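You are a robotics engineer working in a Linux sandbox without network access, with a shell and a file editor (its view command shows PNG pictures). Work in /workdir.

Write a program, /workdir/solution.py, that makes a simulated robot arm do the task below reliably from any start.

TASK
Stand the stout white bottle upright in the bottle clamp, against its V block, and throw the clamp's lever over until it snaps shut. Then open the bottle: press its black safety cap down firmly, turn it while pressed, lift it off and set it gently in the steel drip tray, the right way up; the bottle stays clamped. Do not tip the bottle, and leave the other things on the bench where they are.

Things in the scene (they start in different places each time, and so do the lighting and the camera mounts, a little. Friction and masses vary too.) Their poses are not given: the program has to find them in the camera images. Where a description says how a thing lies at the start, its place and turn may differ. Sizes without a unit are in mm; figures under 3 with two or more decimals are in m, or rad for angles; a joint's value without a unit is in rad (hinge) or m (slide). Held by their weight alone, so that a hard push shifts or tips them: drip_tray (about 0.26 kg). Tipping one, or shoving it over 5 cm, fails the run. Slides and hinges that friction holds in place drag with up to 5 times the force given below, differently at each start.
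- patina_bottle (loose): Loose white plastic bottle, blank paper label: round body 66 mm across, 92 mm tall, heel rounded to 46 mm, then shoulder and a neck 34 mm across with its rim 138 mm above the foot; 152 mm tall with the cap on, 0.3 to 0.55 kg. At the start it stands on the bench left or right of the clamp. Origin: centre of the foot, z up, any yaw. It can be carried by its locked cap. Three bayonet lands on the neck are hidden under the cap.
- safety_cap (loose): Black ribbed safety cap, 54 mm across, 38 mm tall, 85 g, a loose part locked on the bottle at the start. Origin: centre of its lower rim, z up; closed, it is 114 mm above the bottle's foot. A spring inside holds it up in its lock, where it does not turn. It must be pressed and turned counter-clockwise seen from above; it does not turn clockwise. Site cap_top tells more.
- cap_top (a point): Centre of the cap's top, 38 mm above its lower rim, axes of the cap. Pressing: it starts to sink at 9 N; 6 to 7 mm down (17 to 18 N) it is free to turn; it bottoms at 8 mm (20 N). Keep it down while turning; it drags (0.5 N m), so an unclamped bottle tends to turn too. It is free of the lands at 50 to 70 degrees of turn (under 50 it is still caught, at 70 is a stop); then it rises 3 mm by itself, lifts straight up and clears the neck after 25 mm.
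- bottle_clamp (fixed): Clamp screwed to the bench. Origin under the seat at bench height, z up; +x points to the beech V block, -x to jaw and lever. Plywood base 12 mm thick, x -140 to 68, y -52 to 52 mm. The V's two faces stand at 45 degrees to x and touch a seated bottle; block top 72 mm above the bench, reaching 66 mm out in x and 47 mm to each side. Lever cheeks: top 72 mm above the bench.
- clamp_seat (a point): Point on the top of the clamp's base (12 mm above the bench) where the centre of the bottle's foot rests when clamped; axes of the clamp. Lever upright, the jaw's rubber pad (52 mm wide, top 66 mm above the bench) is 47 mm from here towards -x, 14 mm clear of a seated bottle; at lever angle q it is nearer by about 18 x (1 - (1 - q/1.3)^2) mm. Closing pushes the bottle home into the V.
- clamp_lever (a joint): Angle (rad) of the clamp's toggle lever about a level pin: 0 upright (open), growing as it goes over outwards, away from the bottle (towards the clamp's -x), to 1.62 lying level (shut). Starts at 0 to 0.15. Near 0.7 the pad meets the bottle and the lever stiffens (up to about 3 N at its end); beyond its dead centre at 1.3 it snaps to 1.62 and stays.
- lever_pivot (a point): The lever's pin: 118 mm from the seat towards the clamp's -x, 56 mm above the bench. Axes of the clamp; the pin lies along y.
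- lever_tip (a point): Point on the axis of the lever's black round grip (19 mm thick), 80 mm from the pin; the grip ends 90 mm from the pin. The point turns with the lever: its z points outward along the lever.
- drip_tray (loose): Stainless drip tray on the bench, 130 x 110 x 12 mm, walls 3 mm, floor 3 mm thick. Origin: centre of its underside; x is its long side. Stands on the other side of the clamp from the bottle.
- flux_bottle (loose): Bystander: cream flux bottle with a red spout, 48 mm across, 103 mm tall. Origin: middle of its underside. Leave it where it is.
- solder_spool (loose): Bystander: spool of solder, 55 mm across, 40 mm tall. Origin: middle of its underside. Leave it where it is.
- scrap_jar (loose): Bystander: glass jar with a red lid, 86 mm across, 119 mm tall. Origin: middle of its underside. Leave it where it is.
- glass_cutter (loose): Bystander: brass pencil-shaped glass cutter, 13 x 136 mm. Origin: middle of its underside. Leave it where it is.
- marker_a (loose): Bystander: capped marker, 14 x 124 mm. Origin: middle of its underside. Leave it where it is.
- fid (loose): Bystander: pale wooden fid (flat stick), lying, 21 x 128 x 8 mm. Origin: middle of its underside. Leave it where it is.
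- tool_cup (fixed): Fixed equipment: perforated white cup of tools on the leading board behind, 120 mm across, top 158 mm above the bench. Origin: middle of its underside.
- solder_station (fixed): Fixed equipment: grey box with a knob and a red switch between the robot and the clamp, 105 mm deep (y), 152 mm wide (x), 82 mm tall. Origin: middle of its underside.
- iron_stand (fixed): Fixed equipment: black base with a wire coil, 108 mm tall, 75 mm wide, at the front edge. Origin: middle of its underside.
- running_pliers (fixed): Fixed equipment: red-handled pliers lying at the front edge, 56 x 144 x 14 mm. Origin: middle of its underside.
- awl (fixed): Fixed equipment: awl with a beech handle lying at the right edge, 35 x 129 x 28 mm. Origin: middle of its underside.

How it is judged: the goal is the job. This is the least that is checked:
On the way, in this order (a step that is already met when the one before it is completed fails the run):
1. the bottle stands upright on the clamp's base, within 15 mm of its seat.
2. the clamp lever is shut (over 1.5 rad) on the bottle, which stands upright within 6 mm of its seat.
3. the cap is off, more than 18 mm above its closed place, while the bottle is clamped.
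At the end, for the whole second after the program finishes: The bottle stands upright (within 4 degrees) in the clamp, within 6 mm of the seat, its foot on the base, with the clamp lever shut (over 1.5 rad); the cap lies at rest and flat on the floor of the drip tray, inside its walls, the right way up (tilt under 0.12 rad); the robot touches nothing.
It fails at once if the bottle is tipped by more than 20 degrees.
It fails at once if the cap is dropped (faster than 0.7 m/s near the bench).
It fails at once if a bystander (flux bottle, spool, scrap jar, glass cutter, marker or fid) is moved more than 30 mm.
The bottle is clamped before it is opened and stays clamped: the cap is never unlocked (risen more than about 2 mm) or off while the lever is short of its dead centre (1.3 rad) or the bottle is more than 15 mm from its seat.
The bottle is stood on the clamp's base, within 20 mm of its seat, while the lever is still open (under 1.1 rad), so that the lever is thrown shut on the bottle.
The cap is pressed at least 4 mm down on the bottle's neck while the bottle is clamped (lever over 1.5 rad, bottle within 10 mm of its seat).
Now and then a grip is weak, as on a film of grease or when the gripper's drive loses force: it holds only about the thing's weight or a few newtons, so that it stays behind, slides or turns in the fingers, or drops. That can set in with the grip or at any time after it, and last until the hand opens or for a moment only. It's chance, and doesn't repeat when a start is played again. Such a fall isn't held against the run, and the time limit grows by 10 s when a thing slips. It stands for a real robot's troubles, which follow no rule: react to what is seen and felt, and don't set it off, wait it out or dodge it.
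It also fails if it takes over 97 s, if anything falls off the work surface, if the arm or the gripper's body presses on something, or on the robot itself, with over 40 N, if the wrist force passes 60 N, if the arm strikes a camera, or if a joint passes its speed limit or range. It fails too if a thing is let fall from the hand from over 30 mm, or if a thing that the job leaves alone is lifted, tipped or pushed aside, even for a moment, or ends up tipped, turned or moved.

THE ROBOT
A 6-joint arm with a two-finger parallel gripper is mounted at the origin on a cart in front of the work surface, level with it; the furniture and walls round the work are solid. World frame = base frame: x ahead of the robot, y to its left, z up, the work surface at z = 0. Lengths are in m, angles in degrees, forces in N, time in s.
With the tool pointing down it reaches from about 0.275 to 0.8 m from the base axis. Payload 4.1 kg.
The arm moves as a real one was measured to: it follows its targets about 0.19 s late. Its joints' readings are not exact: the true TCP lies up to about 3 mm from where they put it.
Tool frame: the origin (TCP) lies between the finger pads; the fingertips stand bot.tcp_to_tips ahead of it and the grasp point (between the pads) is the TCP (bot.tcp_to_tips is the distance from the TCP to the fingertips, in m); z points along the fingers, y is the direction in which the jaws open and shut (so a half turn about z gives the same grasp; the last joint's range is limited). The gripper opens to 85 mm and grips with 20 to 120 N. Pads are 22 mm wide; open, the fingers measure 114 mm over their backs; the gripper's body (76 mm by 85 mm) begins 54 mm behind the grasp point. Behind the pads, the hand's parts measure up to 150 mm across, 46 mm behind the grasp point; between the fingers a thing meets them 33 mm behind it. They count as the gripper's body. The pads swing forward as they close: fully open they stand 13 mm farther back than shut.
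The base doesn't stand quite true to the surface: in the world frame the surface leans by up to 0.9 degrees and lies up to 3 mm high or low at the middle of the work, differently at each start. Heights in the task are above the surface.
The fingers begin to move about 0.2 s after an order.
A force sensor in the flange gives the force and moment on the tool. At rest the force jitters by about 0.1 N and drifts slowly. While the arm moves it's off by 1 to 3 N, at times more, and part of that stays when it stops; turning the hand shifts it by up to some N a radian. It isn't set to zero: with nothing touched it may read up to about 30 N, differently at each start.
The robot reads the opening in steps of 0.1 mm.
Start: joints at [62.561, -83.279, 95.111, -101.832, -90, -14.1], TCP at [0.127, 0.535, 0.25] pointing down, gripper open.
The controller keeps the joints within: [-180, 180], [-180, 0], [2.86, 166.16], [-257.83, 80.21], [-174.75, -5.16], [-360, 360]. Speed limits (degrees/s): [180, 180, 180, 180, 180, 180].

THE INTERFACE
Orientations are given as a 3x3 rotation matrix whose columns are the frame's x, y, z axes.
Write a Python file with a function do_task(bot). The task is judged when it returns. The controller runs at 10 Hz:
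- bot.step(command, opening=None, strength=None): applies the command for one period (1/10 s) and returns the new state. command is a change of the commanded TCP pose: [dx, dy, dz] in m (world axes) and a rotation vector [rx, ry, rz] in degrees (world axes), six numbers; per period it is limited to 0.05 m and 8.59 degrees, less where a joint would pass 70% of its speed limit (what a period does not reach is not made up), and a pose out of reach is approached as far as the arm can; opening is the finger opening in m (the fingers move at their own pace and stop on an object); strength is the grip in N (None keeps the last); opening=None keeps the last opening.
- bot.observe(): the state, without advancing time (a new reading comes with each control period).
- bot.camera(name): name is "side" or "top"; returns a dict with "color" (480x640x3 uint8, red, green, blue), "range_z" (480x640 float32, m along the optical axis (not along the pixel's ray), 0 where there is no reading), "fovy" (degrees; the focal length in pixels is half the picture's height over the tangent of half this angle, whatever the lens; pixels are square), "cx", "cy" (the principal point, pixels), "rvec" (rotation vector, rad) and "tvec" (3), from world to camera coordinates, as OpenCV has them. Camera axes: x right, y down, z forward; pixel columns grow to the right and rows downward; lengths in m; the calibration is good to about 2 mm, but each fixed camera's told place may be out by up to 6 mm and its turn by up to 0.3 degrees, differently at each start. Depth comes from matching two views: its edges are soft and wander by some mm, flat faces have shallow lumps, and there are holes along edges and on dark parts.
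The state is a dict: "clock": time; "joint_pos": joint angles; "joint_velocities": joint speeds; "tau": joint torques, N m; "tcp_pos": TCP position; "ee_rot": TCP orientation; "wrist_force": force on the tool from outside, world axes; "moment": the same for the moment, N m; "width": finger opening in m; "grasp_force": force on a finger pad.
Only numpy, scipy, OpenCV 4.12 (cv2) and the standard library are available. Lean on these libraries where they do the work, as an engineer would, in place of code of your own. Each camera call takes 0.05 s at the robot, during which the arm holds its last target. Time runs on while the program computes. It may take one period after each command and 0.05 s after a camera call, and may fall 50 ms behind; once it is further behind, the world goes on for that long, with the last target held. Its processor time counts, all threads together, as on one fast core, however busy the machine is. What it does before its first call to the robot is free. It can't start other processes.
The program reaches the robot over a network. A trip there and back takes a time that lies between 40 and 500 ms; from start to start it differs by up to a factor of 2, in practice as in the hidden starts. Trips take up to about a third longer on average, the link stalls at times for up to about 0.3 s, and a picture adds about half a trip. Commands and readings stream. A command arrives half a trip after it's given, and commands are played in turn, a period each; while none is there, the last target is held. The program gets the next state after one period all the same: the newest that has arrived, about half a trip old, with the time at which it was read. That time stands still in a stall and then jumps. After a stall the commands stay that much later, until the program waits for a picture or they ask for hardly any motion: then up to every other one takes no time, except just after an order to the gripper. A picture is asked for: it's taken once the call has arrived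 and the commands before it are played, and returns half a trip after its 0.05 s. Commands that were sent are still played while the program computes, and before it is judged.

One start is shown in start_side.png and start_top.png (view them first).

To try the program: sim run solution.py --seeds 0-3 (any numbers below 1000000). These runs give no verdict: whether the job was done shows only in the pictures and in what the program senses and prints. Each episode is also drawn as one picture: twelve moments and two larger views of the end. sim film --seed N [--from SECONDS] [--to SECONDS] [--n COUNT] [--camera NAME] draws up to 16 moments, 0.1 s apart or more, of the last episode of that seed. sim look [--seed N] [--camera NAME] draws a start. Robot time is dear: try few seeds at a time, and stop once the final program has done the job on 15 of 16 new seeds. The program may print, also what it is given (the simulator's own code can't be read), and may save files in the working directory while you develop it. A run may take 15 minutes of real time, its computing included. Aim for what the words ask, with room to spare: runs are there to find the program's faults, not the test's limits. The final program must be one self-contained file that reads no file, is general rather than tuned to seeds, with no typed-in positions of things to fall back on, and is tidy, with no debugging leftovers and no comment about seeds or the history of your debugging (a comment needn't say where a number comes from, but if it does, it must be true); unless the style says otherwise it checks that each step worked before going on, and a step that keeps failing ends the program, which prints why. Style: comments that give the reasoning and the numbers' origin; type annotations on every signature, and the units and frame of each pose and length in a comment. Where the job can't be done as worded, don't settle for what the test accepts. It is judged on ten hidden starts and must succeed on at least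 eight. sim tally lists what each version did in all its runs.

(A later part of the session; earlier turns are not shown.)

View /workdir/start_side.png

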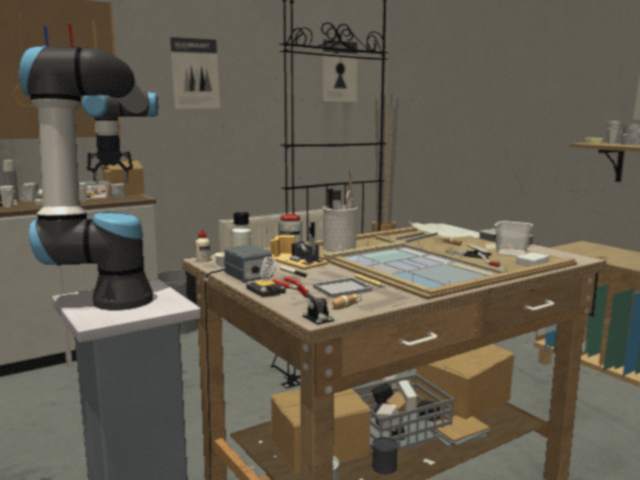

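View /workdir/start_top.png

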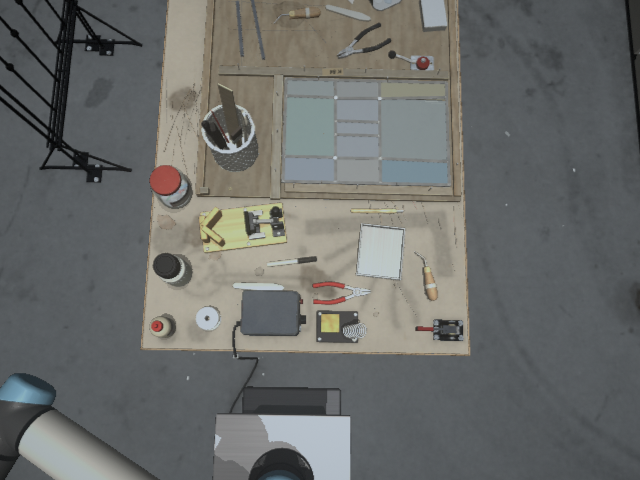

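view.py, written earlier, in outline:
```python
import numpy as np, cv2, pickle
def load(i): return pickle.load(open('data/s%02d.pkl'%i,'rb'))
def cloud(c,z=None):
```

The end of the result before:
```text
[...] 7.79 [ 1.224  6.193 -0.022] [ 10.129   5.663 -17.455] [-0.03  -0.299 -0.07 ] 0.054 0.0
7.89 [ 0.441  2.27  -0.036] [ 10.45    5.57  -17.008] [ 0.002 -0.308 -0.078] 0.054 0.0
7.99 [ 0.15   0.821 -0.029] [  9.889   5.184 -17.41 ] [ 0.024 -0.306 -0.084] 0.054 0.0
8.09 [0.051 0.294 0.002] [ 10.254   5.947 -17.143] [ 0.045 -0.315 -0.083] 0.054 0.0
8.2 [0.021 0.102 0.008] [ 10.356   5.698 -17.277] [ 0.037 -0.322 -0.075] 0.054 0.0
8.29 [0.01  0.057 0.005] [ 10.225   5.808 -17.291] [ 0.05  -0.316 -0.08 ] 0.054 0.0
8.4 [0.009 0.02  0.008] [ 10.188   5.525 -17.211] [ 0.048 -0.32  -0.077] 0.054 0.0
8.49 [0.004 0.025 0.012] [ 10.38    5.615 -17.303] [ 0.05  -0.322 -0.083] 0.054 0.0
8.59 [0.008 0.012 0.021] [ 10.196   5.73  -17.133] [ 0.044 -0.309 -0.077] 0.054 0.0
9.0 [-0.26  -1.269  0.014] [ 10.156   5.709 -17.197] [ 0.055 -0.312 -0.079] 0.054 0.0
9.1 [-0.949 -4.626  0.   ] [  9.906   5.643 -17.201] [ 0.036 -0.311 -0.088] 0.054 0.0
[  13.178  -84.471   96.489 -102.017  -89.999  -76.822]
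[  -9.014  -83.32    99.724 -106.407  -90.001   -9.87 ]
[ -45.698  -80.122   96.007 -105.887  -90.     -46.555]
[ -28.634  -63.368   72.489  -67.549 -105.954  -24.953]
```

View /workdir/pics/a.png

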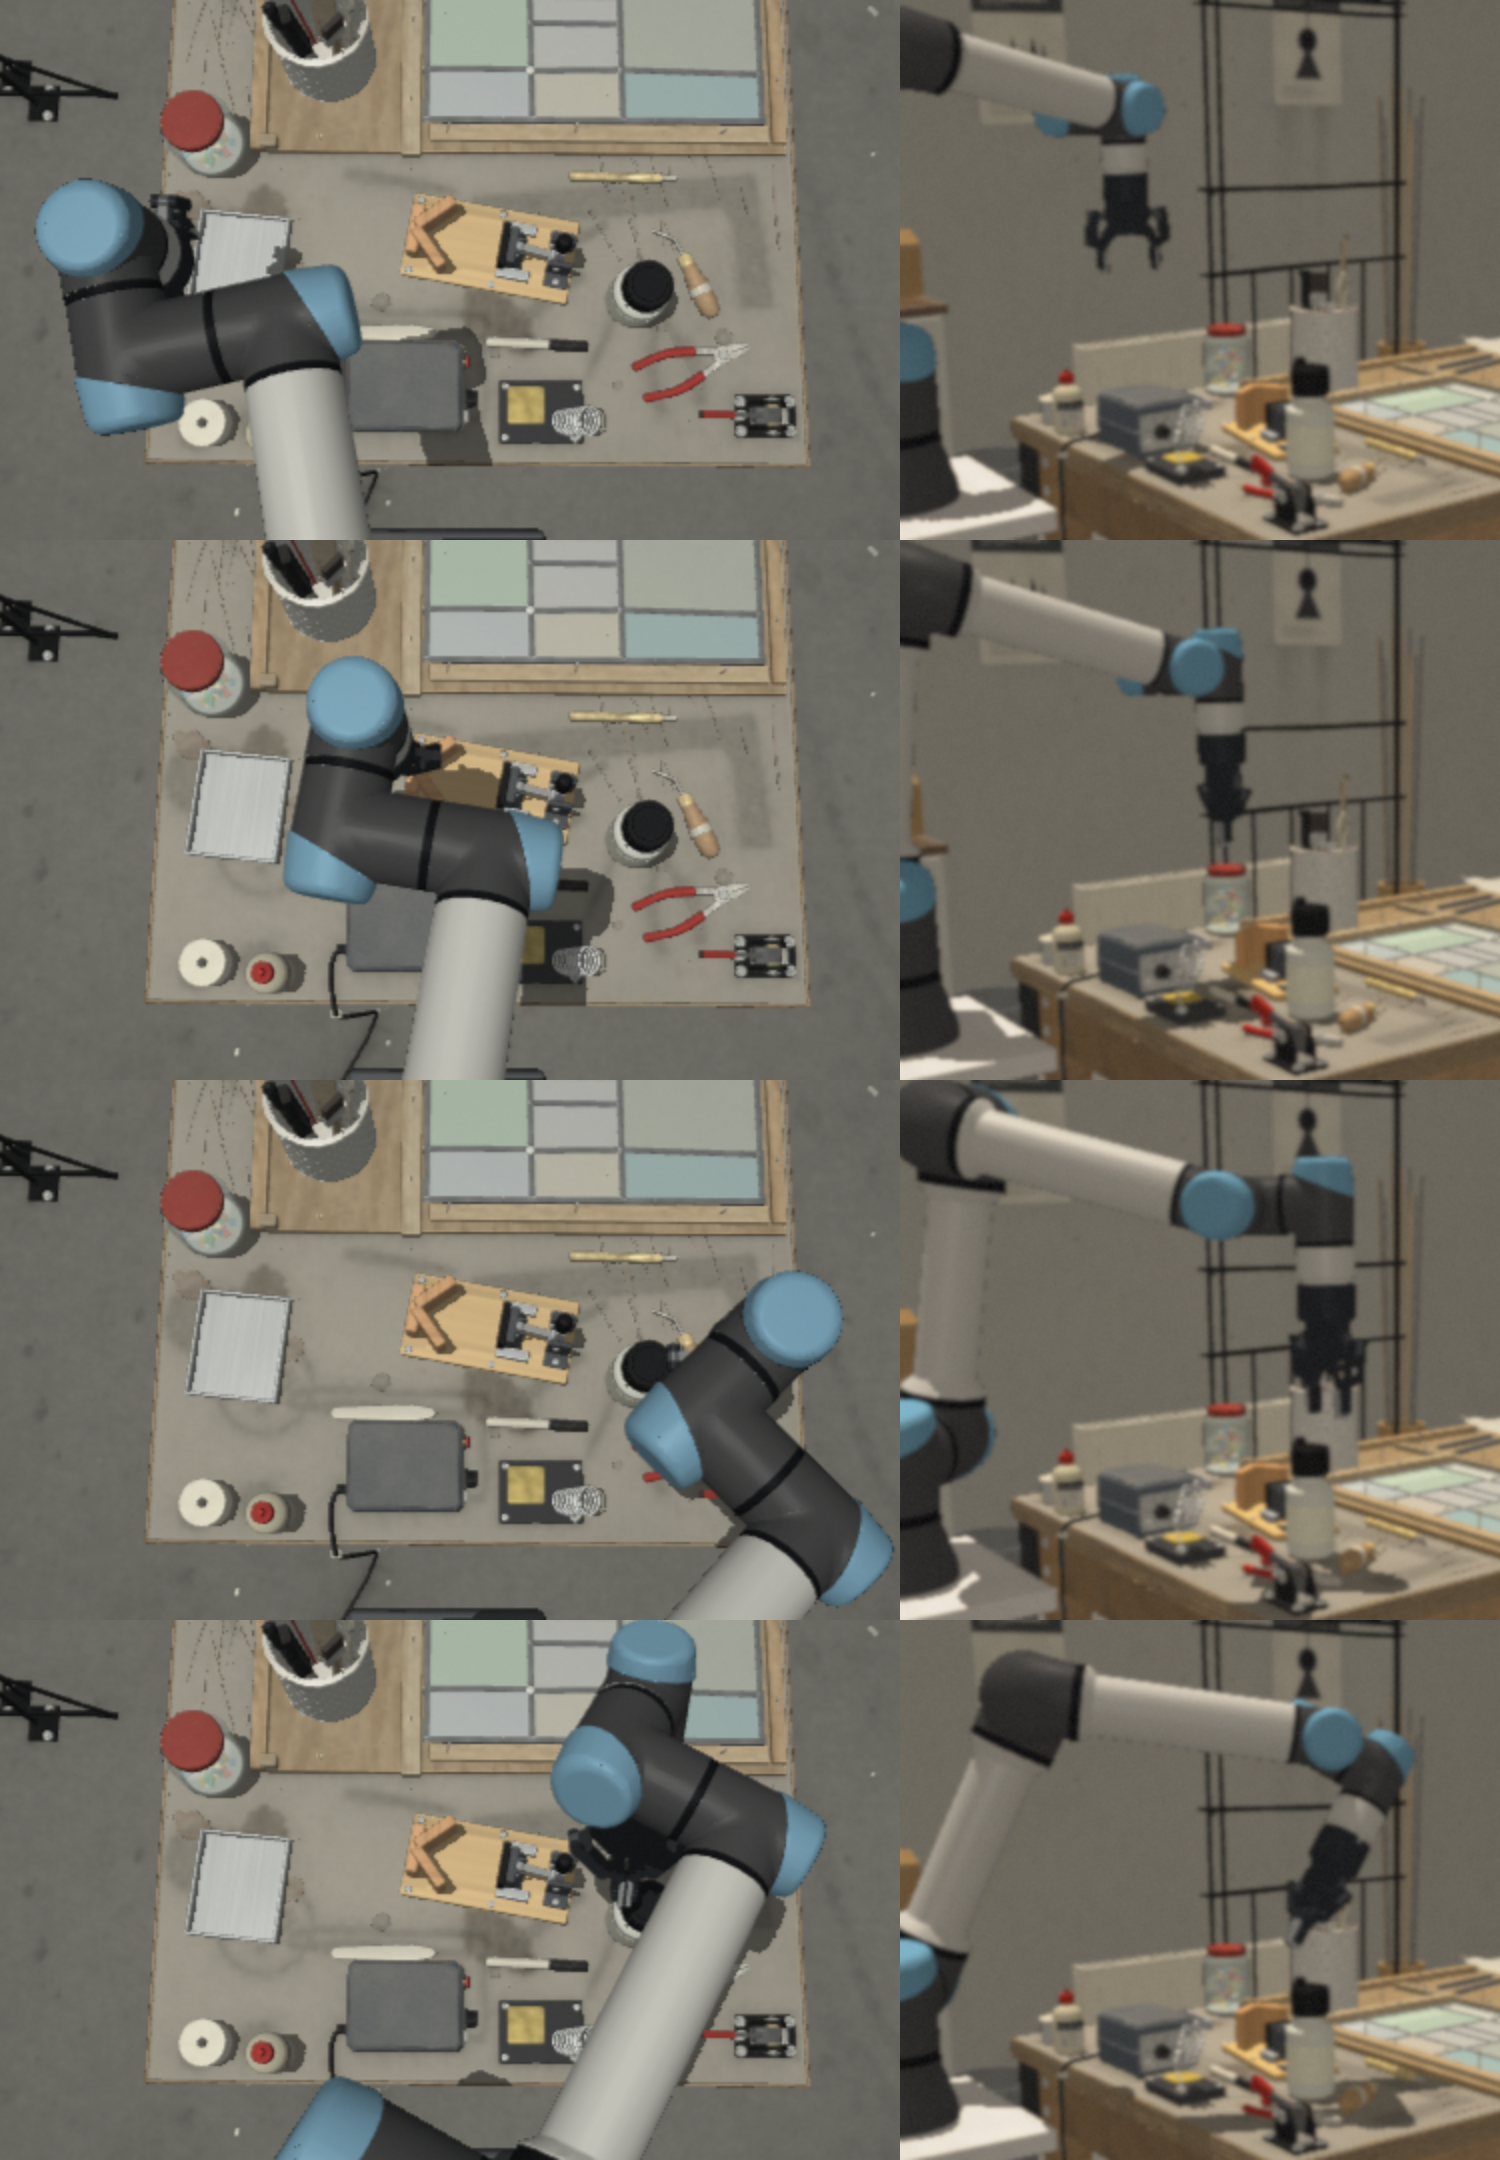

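```bash
cd /workdir; cat > m.py <<'E'
import pickle,numpy as np,cv2
from view import cloud
np.set_printoptions(precision=4,suppress=True,linewidth=200)
log,sh=pickle.load(open('data2/s00.pkl','rb'))
def proj(c,P):
    f=240/np.tan(np.radians(c['fovy'])/2);Q=P@cv2.Rodrigues(c['rvec'])[0].T+c['tvec']
    return (Q[...,:2]/Q[...,2:]*f+[c['cx'],c['cy']]).astype(np.float32)
o=[];o2=[]
for t,sd,s in sh[:3]:
    W=cloud(t)-s['tcp_pos']; m=(np.hypot(W[...,0],W[...,1])<.02)&(W[...,2]>.2)
    h=np.median(W[m][:,2]);print(h)
    g=np.arange(-60,60,.25)/1e3;X,Y=np.meshgrid(-g,-g,indexing='ij')
    uv=proj(t,np.dstack([X,Y,X*0+h])+s['tcp_pos']);im=cv2.remap(t['color'],uv,None,cv2.INTER_CUBIC)[...,::-1].copy()
    cv2.circle(im,(240,240),39*4,(0,0,255));o.append(im)
    C=-cv2.Rodrigues(sd['rvec'])[0].T@sd['tvec'];d=s['tcp_pos']-C;e=np.array([d[1],-d[0],0]);e/=np.linalg.norm(e)
    Z,A=np.meshgrid(np.arange(400,-50,-.5)/1e3,np.arange(-120,120,.5)/1e3,indexing='ij')
    im=cv2.remap(sd['color'],proj(sd,s['tcp_pos']+A[...,None]*e+Z[...,None]*[0,0,1]),None,cv2.INTER_CUBIC)[...,::-1].copy()
    for k in range(0,900,100): cv2.line(im,(230,k),(250,k),(0,0,255))
    o2.append(im)
cv2.imwrite('pics/a.png',np.vstack([np.hstack(o),np.hstack(o2)]))
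E
python3 m.py
```

View /workdir/pics/a.png

```text
0.3107070232481225
0.3114279611219753
0.31077153600012236
```

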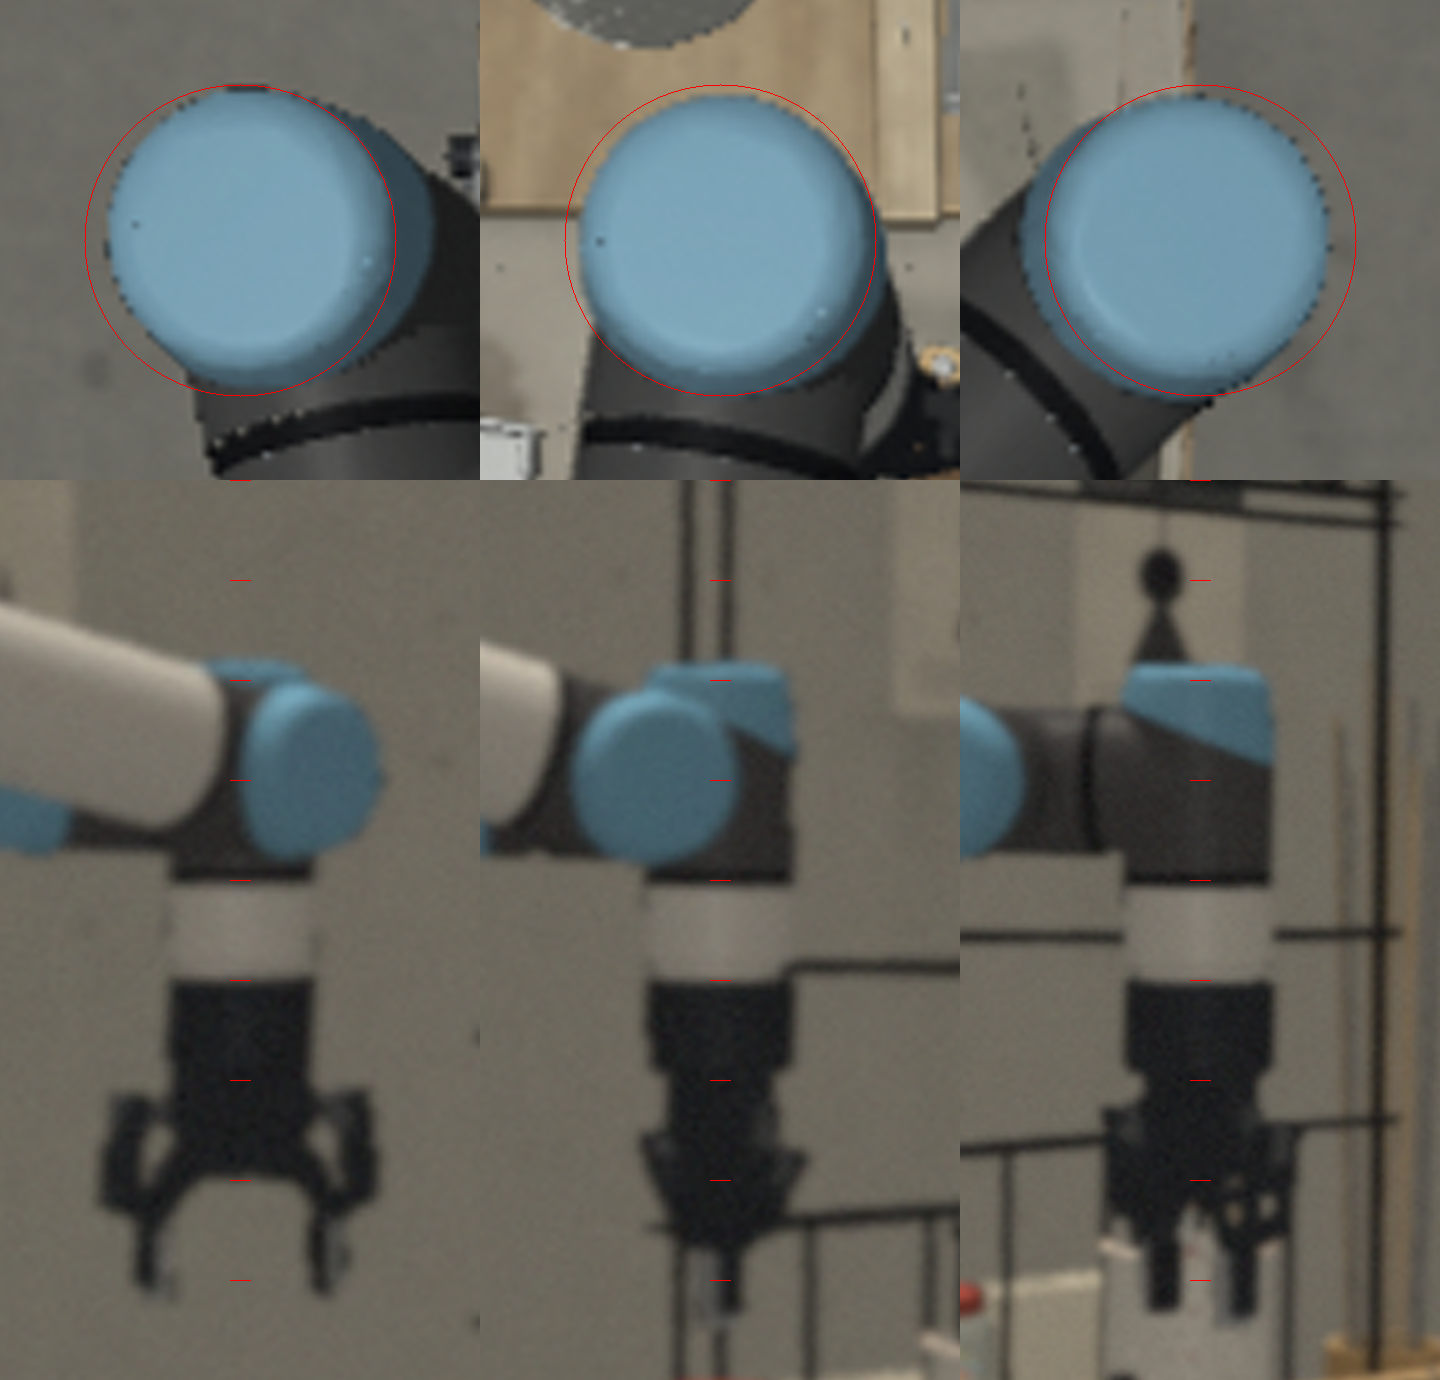

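```bash
cd /workdir; cat > m2.py <<'E'
from view import *
np.set_printoptions(precision=2,suppress=True,linewidth=200)
def fit(P,t):
    A=np.c_[P[:,0]-.5,P[:,1],np.ones(len(P))];k=np.array([0,0,np.median(P[:,2])])
    for s in (3,2,1.5,1,1,1):
        m=abs(A@k-P[:,2])<t*s;k=np.linalg.lstsq(A[m],P[m,2],rcond=None)[0]
    return k
ims=[]
for i in range(12):
    d=load(i);r=[]
    for n in('top','side'):
        Z=np.array([k['range_z'] for k in d[n]]);z=Z.sum(0)/np.maximum((Z>0).sum(0),1)
        W=cloud(d[n][0],z);x,y,h=W.transpose(2,0,1)
        k=fit(W[(x>.3)&(x<.65)&(abs(y)<.45)&(abs(h)<.025)],.005);r.append(k*[57.3,57.3,1e3])
        if n=='top':
            r.append(fit(W[(h<-.6)],.015)*[57.3,57.3,1e3])
            e=h-(k[0]*(x-.5)+k[1]*y+k[2]);e=np.where(e<-.5,e-np.median(e[e<-.6]),e)
            ims.append(cv2.applyColorMap(np.uint8(np.clip(np.nan_to_num(e)/.05+.4,0,1)*255),cv2.COLORMAP_TURBO))
    print(i,*r)
cv2.imwrite('pics/a.png',np.vstack([np.hstack(ims[i:i+2]) for i in (0,2)]))
E
python3 m2.py
```

View /workdir/pics/a.png

```text
0 [-0.04  0.53  1.9 ] [  -0.08    0.52 -850.22] [ 0.26  1.02 -0.42]
1 [-0.94  0.22 -3.88] [  -0.77    0.16 -855.67] [-0.79  0.23  0.26]
2 [0.23 0.8  8.98] [   0.24    0.72 -837.92] [0.15 1.05 6.41]
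3 [0.63 0.07 0.54] [   0.73    0.05 -848.71] [ 1.49  0.55 -5.68]
4 [-0.64 -0.06 -3.98] [  -0.69   -0.12 -855.08] [-1.    0.38  3.63]
5 [-0.1   0.7  -0.07] [  -0.08    0.75 -847.65] [ 0.02  1.65 12.32]
6 [-0.45 -0.06  7.59] [  -0.54    0.03 -841.35] [ 0.48  0.49 12.08]
7 [ 0.53  0.79 -2.13] [   0.66    0.78 -854.55] [0.45 1.07 4.4 ]
8 [-0.19 -0.09 -5.55] [  -0.37   -0.05 -860.26] [ 0.15 -0.   -0.27]
9 [-0.58 -0.41 -2.8 ] [  -0.55   -0.3  -854.28] [-0.98 -0.22 -0.79]
10 [-0.52  0.74 -8.62] [  -0.61    0.61 -864.62] [-0.4   0.78  7.3 ]
11 [ 0.13 -0.44 -6.31] [   0.15   -0.3  -857.19] [ 0.52  0.44 10.02]
```

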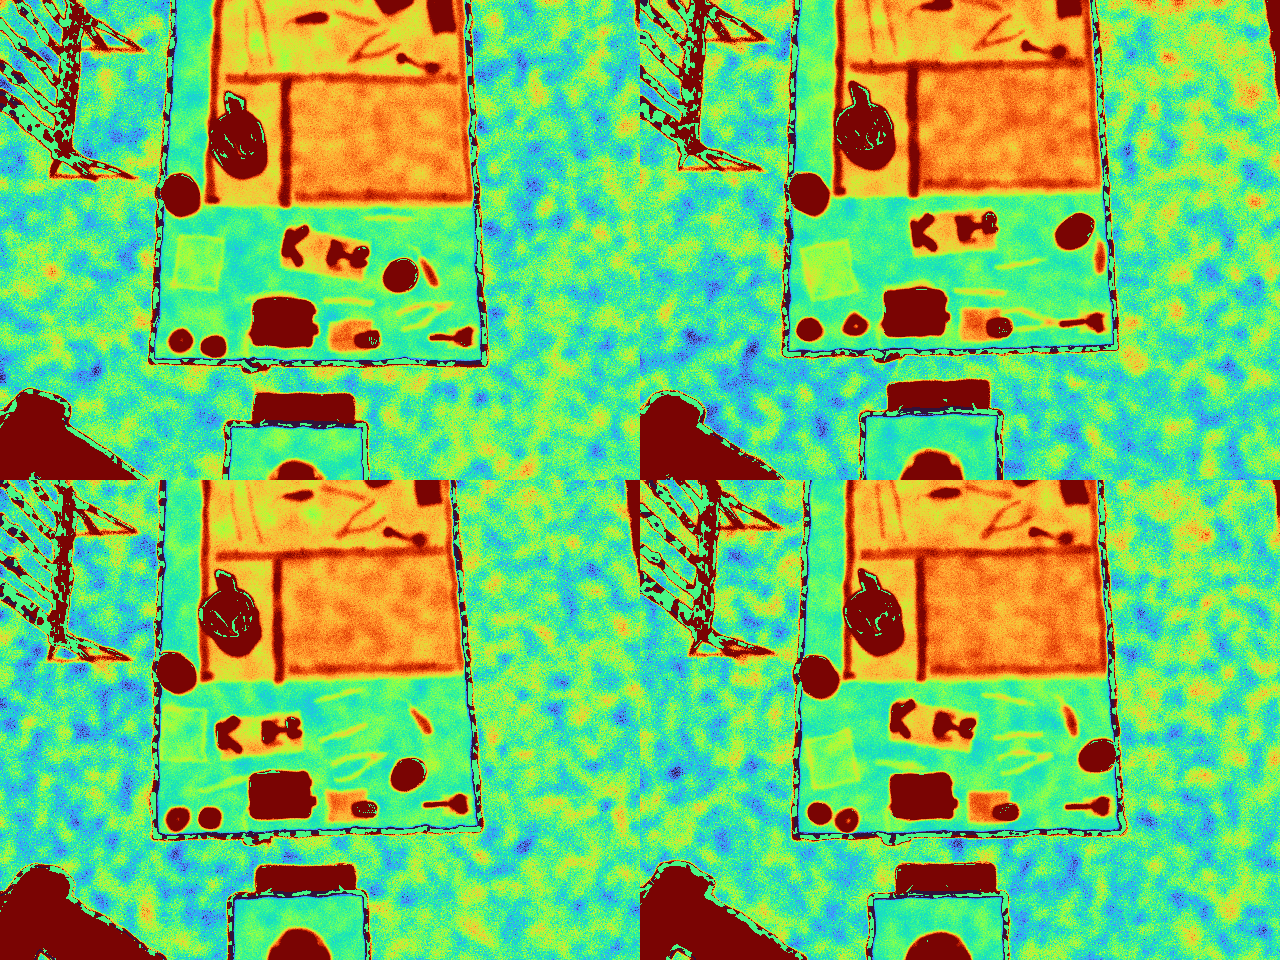

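```bash
cd /workdir; cat > part1.py <<'E'
"""Clamp a bottle, open its push-and-turn cap and set the cap in the drip tray.

Units: m, N and s; angles are in rad unless a comment says degrees.
Frames:
  world  the robot's base frame.
  bench  the world frame tilted and raised so that z = 0 is the bench top as the
         top camera sees it. Every pose is in this frame unless said otherwise.
  clamp  origin under the seat, +x to the V block, -x to the lever, z up.
Things are told apart by depth and colour, then placed by their colour outlines
at their known heights, as those are much sharper than the depth edges. The
camera's mounting error is removed by looking at the arm's own wrist, and the
last millimetres are found by touch.
"""
from __future__ import annotations

from dataclasses import dataclass
from typing import Any, Callable

import cv2
import numpy as np
from scipy import ndimage
from scipy.optimize import least_squares
from scipy.spatial.transform import Rotation

Array = np.ndarray
UP = np.array([0.0, 0.0, 1.0])

# Sizes from the task's description, m.
BOTTLE_RADIUS = 0.033
BOTTLE_HEIGHT = 0.152                       # foot to the top of the closed cap
CAP_RADIUS = 0.027
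CAP_HEIGHT = 0.038
BASE_TOP = 0.012                            # clamp's base, above the bench
BASE_BOX = (-0.140, 0.068, -0.052, 0.052)   # its x and y limits, clamp frame
LEVER_PIN = np.array([-0.118, 0.0, 0.056])  # clamp frame
LEVER_RADIUS = 0.0095
TRAY_BOX = (-0.065, 0.065, -0.055, 0.055)   # x and y limits about its centre
TRAY_RIM = 0.012
TRAY_FLOOR = 0.003

# The blue cover that ends the arm's last link on the tool axis, m; measured in
# the top camera's pictures.
COVER_BEHIND_TCP = 0.310
COVER_RADIUS = 0.0345
COVER_BEVEL = 0.005                         # its outline lies this far under its face

# Searched area (bench frame, m): what the arm reaches ahead of itself. The cell
# is about one pixel of the top camera on the bench.
CELL = 0.003
GRID = np.dstack(np.meshgrid(np.arange(0.22, 0.85, CELL), np.arange(-0.62, 0.62, CELL),
                             indexing="ij"))


class TaskError(Exception):
    """A step has failed for good; the text says why."""


@dataclass
class Pose:
    """A thing's frame on the bench."""
    xy: Array    # origin, m, bench frame
    yaw: float   # rad, about the bench's z

    def turn(self, vectors: Any) -> Array:
        """Directions (..., 3) from the thing's axes to the bench's."""
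        return np.asarray(vectors) @ Rotation.from_rotvec(self.yaw * UP).as_matrix().T

    def at(self, points: Any) -> Array:
        """Points (..., 3), m, from the thing's frame to the bench frame."""
        return self.turn(points) + np.r_[self.xy, 0.0]


# ---------------------------------------------------------------- seeing

class View:
    """The mean of some pictures of one camera, referred to the bench frame."""

    def __init__(self, shots: list[dict], tilt: Array, origin: Array) -> None:
        """tilt, origin: the bench frame's axes and origin (m) in the world frame."""
        shot = shots[0]
        self.color = np.mean([s["color"] for s in shots], axis=0, dtype=np.float32)
        ranges = np.array([s["range_z"] for s in shots])
        depth = ranges.sum(0) / np.maximum((ranges > 0).sum(0), 1)
        depth[depth == 0] = np.nan
        rows, cols = depth.shape
        self.focal = rows / 2 / np.tan(np.radians(shot["fovy"]) / 2)    # pixels
        self.centre = np.array([shot["cx"], shot["cy"]])                # pixels
        from_world = cv2.Rodrigues(np.asarray(shot["rvec"], float))[0]
        self.rot = from_world @ tilt                                    # bench to camera axes
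        self.eye = -self.rot.T @ (from_world @ origin + shot["tvec"])   # m, bench frame
        slopes = (np.dstack(np.meshgrid(np.arange(cols), np.arange(rows))) - self.centre) / self.focal
        # Each pixel's point, m, bench frame; NaN where depth has a hole.
        self.points = np.dstack([slopes * depth[..., None], depth]) @ self.rot + self.eye
        self.grey = self.color.mean(2)
        # Yellow (+) against blue (-), as a log ratio so that shadows cancel out.
        red, green, blue = cv2.split(self.color + 10)
        self.warmth = np.log((red + green) / (2 * blue))

    def sample(self, image: Array, points: Array) -> Array:
        """The image's values where points (rows, cols, 3), m, bench frame, appear."""
        seen = (points - self.eye) @ self.rot.T
        pixels = seen[..., :2] / seen[..., 2:] * self.focal + self.centre
        return cv2.remap(np.float32(image), np.float32(pixels), None, cv2.INTER_LINEAR,
                         borderMode=cv2.BORDER_REPLICATE)

    def plan(self, image: Array, height: float) -> Array:
        """The image laid out on GRID, true to place for what is `height` m above the bench."""
        return self.sample(image, np.dstack([GRID, np.full(GRID.shape[:2], height)]))

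    def height_map(self) -> Array:
        """The highest point in each GRID cell, m above the bench; 0 where none is seen."""
        points = self.points[self.points[..., 2] > 0]
        cells = np.rint((points[:, :2] - GRID[0, 0]) / CELL).astype(int)
        inside = np.all((cells >= 0) & (cells < GRID.shape[:2]), axis=1)
        heights = np.zeros(GRID.shape[:2], np.float32)
        np.maximum.at(heights, tuple(cells[inside].T), np.float32(points[inside, 2]))
        return cv2.morphologyEx(heights, cv2.MORPH_CLOSE, np.ones((3, 3)))


def find_bench(shots: list[dict]) -> tuple[Array, Array]:
    """The bench frame's axes and origin (m) in the world frame, from a trimmed plane fit."""
    points = View(shots, np.eye(3), np.zeros(3)).points
    near = np.all((points[..., :2] > GRID[0, 0]) & (points[..., :2] < GRID[-1, -1]), axis=2)
    points = points[near & (np.abs(points[..., 2]) < 0.025)][::3]
    design = np.c_[points[:, :2], np.ones(len(points))]
    # Start from the half nearest the robot, since a low board covers the bench's back.
    keep = points[:, 0] < np.median(points[:, 0])
    for band in (0.010, 0.007, 0.005, 0.005, 0.005):   # m; depth noise is about 3 mm
        plane = np.linalg.lstsq(design[keep], points[keep, 2], rcond=None)[0]
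        keep = np.abs(design @ plane - points[:, 2]) < band
    return Rotation.from_rotvec([plane[1], -plane[0], 0.0]).as_matrix(), plane[2] * UP


def in_box(x: Array, y: Array, box: tuple, margin: float = 0.0) -> Array:
    """Which of the places (x, y) lie in the box grown by the margin; m, the box's frame."""
    return (x > box[0] - margin) & (x < box[1] + margin) & (y > box[2] - margin) & (y < box[3] + margin)


def search(image: Array, model: Callable[[Array, Array], Array], reach: float,
           yaws: Array) -> tuple[Pose, float]:
    """The pose at which a pattern of weights sums highest over a GRID image, and that sum.

    model gives the weights at (x, y), m in the thing's frame, out to `reach` m.
    """
    half = int(reach / CELL)
    u, v = np.mgrid[-half:half + 1, -half:half + 1] * CELL
    best = (Pose(np.zeros(2), 0.0), -np.inf)
    for yaw in yaws:
        weights = model(u * np.cos(yaw) + v * np.sin(yaw), v * np.cos(yaw) - u * np.sin(yaw))
        sums = cv2.filter2D(np.float32(image), -1, np.float32(weights), borderType=cv2.BORDER_CONSTANT)
        _, score, _, (col, row) = cv2.minMaxLoc(sums)
        if score > best[1]:
            best = (Pose(GRID[row, col].copy(), float(yaw)), score)
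    return best


def contrast(inner: Array, outer: Array) -> Array:
    """Weights for the mean over the inner mask less the mean over the rest of the outer one."""
    ring = outer & ~inner
    return inner / inner.sum() - ring / ring.sum()


def box_outline(box: tuple, height: float) -> tuple[Array, Array]:
    """Points (m, the box's frame) along a level rectangle, and their outward normals."""
    corners = np.array([[box[i], box[j], height] for i, j in ((0, 2), (1, 2), (1, 3), (0, 3))])
    sides = np.roll(corners, -1, axis=0) - corners
    shares = np.linspace(0.08, 0.92, 24)   # corners are blurred, so stay off them
    points = corners[:, None] + shares[:, None] * sides[:, None]
    normals = np.cross(sides, UP) / np.linalg.norm(sides, axis=1, keepdims=True)
    return points.reshape(-1, 3), np.repeat(normals, len(shares), axis=0)


def circle_normals() -> Array:
    """Level unit vectors, evenly spread round a circle."""
    angles = np.linspace(0, 2 * np.pi, 60, endpoint=False)
    return np.c_[np.cos(angles), np.sin(angles), np.zeros_like(angles)]


def fit_outline(view: View, image: Array, pose: Pose, points: Array, normals: Array,
                reach: float) -> tuple[Pose, float]:
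    """Move an outline (m, the thing's frame) to where the image falls fastest outwards.

    Looks `reach` m to each side. Returns the pose and the share of the outline
    that then lies within 2 mm (about a pixel) of its edge.
    """
    for span in (reach, 0.005, 0.004):
        steps = np.arange(-span, span, 0.00025)
        outward = pose.turn(normals)
        profiles = view.sample(image, pose.at(points)[:, None] + steps[:, None] * outward[:, None])
        edges = steps[ndimage.gaussian_filter1d(profiles, 4, order=1, mode="nearest").argmin(1)]
        design = np.c_[outward[:, :2], np.cross(points, normals)[:, 2]]
        # The last residual is a weak pull on the yaw, which a circle leaves free.
        fit = least_squares(lambda d: np.r_[design @ d - edges, 0.001 * d[2]], np.zeros(3),
                            loss="cauchy", f_scale=0.001)
        pose = Pose(pose.xy + fit.x[:2], pose.yaw + fit.x[2])
    return pose, float(np.mean(np.abs(fit.fun) < 0.002))


def find_clamp(view: View) -> Pose:
    """The clamp's frame: roughly by its raised parts, exactly by its yellow base."""
    def raised(x: Array, y: Array) -> Array:
        # V block, jaw and lever cheeks, m, clamp frame; thicknesses as the pictures show them.
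        behind_face = (x + abs(y)) / np.sqrt(2) - BOTTLE_RADIUS
        parts = (behind_face > 0) & (behind_face < 0.014) & (abs(y) < 0.047)
        parts |= in_box(x, y, (-0.072, -0.047, -0.026, 0.026))
        parts |= in_box(x, y, (-0.132, -0.104, -0.015, 0.015))
        return contrast(parts, in_box(x, y, BASE_BOX, 0.010))

    pose, score = search(view.height_map() > 0.045, raised, 0.165, np.radians(np.arange(0, 360, 6)))
    pose, share = fit_outline(view, view.warmth, pose, *box_outline(BASE_BOX, BASE_TOP), 0.012)
    if score < 0.3 or share < 0.4:
        raise TaskError("the clamp is not to be seen")
    return pose


def find_tray(view: View) -> Pose:
    """The tray's frame: a low rectangle, bluer than the bench round it."""
    heights = view.plan(view.points[..., 2], TRAY_RIM)
    warmth = view.plan(view.warmth, TRAY_RIM)
    steel = (warmth < np.median(warmth[np.abs(heights) < 0.004]) - 0.06) & (np.abs(heights) < 0.011)
    pose, score = search(steel, lambda x, y: contrast(in_box(x, y, TRAY_BOX), in_box(x, y, TRAY_BOX, 0.012)),
                         0.105, np.radians(np.arange(0, 180, 6)))
    if score < 0.4:
        raise TaskError("the drip tray is not to be seen")
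    return fit_outline(view, -view.warmth, pose, *box_outline(TRAY_BOX, TRAY_RIM), 0.008)[0]


def find_cap(view: View, top: float, near: Array | None = None, within: float = 0.0) -> Array | None:
    """The centre (m, bench frame) of the cap's top if it is seen `top` m above the bench.

    With `near` (m, bench frame) the search keeps `within` m of that place.
    """
    heights = view.plan(view.points[..., 2], top)
    grey = view.plan(view.grey, top)
    # Black parts may have no depth, so a hole counts too, though less than a reading.
    level = (np.abs(heights - top) < 0.015) + 0.7 * np.isnan(heights)
    likely = level * (grey < 0.55 * np.median(grey[np.abs(heights) < 0.004]))
    if near is not None:
        likely *= np.linalg.norm(GRID - near[:2], axis=2) < within + CAP_RADIUS

    def disc(x: Array, y: Array) -> Array:
        return contrast(np.hypot(x, y) < CAP_RADIUS, np.hypot(x, y) < CAP_RADIUS + 0.015)

    pose, score = search(likely, disc, 0.045, np.zeros(1))
    if score < 0.4:
        return None
    # The outline is the top's edge on the far side and the lower rim on the camera's side.
    normals = circle_normals()
    facing = normals[:, :2] @ (view.eye[:2] - pose.xy) > 0
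    outline = CAP_RADIUS * normals + np.outer(top - CAP_HEIGHT * facing, UP)
    pose, share = fit_outline(view, -np.sqrt(view.grey), pose, outline, normals, 0.008)
    return np.r_[pose.xy, top] if share > 0.5 else None


def find_tcp(view: View, expected: Array) -> Array | None:
    """Where the camera has the TCP of the upright hand, by the wrist's cover; m, bench frame."""
    cover = expected + COVER_BEHIND_TCP * UP
    apart = view.points - cover
    # The camera errs by 15 mm at most, so these points are all on the cover's flat face.
    face = (np.hypot(apart[..., 0], apart[..., 1]) < 0.015) & (np.abs(apart[..., 2]) < 0.03)
    if face.sum() < 30:
        return None
    top = float(np.median(view.points[face][:, 2]))
    away = cover[:2] - view.eye[:2]
    normals = circle_normals()
    # On the camera's side the cover's skirt shows below its face, so leave that part out.
    normals = normals[normals[:, :2] @ away > -0.25 * np.linalg.norm(away)]
    blue = np.clip(-view.warmth, 0.0, None)
    pose, share = fit_outline(view, blue, Pose(cover[:2], 0.0),
                              COVER_RADIUS * normals + (top - COVER_BEVEL) * UP, normals, 0.02)
    return np.r_[pose.xy, top - COVER_BEHIND_TCP] if share > 0.6 else None

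E
cat > t1.py <<'E'
from part1 import *
import part1,pickle,time
from view import load
np.set_printoptions(precision=4,suppress=True,linewidth=200)
for n in('search','fit_outline'):
    def w(*a,f=getattr(part1,n)):
        r=f(*a);print('%.2f'%r[1],end=' ');return r
    setattr(part1,n,w)
def crop(v,p,h,box,m=.015):
    X,Y=np.meshgrid(np.arange(box[0]-m,box[1]+m,.0007),np.arange(.07,-.07,-.0007))
    im=np.uint8(v.sample(v.color,p.at(np.dstack([X,Y,X*0+h]))))[...,::-1].copy()
    im[in_box(X,Y,box,.0004)&~in_box(X,Y,box,-.0004)]=(0,0,255);return im
ims=[]
for i in range(12):
    d=load(i);t=time.process_time();b=find_bench(d['top'][:3]);v=View(d['top'][:3],*b)
    c=find_clamp(v);tr=find_tray(v);k=find_cap(v,.152)
    print(c.xy,round(np.degrees(c.yaw),1),tr.xy,k,np.degrees(-b[0][:2,2]),round(time.process_time()-t,2))
    ims.append(np.hstack([crop(v,c,.012,BASE_BOX),crop(v,tr,.012,TRAY_BOX),crop(v,Pose(k[:2],0),.152,(-.027,.027,-.027,.027))]))
cv2.imwrite('pics/a.png',np.vstack([np.hstack(ims[i:i+2]) for i in range(0,12,2)]))
for t,sd,s in pickle.load(open('data2/s00.pkl','rb'))[1][:3]:
    print(find_tcp(View([t],np.eye(3),np.zeros(3)),s['tcp_pos'])-s['tcp_pos'])
E
python3 t1.py
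```

View /workdir/pics/a.png

```text
0.77 0.95 0.91 0.63 0.83 0.98 [ 0.5667 -0.0286] 79.8 [0.5383 0.2439] [ 0.497  -0.2374  0.152 ] [0.1853 0.5321] 0.42
0.77 0.95 0.91 0.63 0.82 0.90 [ 0.5751 -0.0185] 95.1 [0.4899 0.2507] [ 0.5614 -0.3358  0.152 ] [-0.8855  0.209 ] 0.38
0.75 0.84 0.94 0.69 0.80 1.00 [0.5411 0.1204] 94.5 [0.5508 0.2773] [ 0.427  -0.2628  0.152 ] [0.3527 0.8088] 0.37
0.77 0.89 0.93 0.68 0.84 0.97 [0.5656 0.0385] 80.0 [0.4785 0.2537] [ 0.4712 -0.3867  0.152 ] [0.7273 0.0336] 0.38
0.76 0.88 0.86 0.65 0.87 1.00 [0.5747 0.0415] 82.6 [0.4844 0.2682] [ 0.5609 -0.276   0.152 ] [-0.4756 -0.0673] 0.38
0.77 0.92 0.89 1.00 0.80 1.00 [0.5829 0.059 ] 82.4 [ 0.5122 -0.27  ] [0.5824 0.1936 0.152 ] [0.0909 0.654 ] 0.37
0.76 0.82 0.93 0.99 0.83 1.00 [0.5647 0.0684] 79.0 [ 0.5556 -0.2993] [0.5756 0.2029 0.152 ] [ 0.6908 -0.1284] 0.36
0.79 0.94 0.92 0.66 0.89 1.00 [ 0.5779 -0.0551] 88.5 [0.5382 0.1836] [ 0.4651 -0.2216  0.152 ] [0.6071 0.7889] 0.37
0.77 0.82 0.82 0.73 0.87 1.00 [0.5518 0.0694] 88.1 [ 0.5298 -0.2559] [0.5499 0.2098 0.152 ] [-0.1603 -0.0985] 0.37
0.80 0.81 0.89 0.80 0.86 1.00 [0.5936 0.1497] 91.6 [ 0.5345 -0.276 ] [0.5538 0.2779 0.152 ] [-0.5021 -0.4116] 0.36
0.76 0.90 0.87 0.54 0.88 1.00 [0.5705 0.0848] 96.9 [0.5176 0.2777] [ 0.5578 -0.1847  0.152 ] [-0.4629  0.7111] 0.36
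0.80 0.84 0.94 0.65 0.85 0.93 [0.5552 0.0723] 86.9 [ 0.5105 -0.2625] [0.5696 0.2357 0.152 ] [ 0.3138 -0.456 ] 0.37
0.83 [0.0037 0.0008 0.0003]
0.86 [0.0028 0.0002 0.0017]
0.91 [0.0021 0.0007 0.0008]
```

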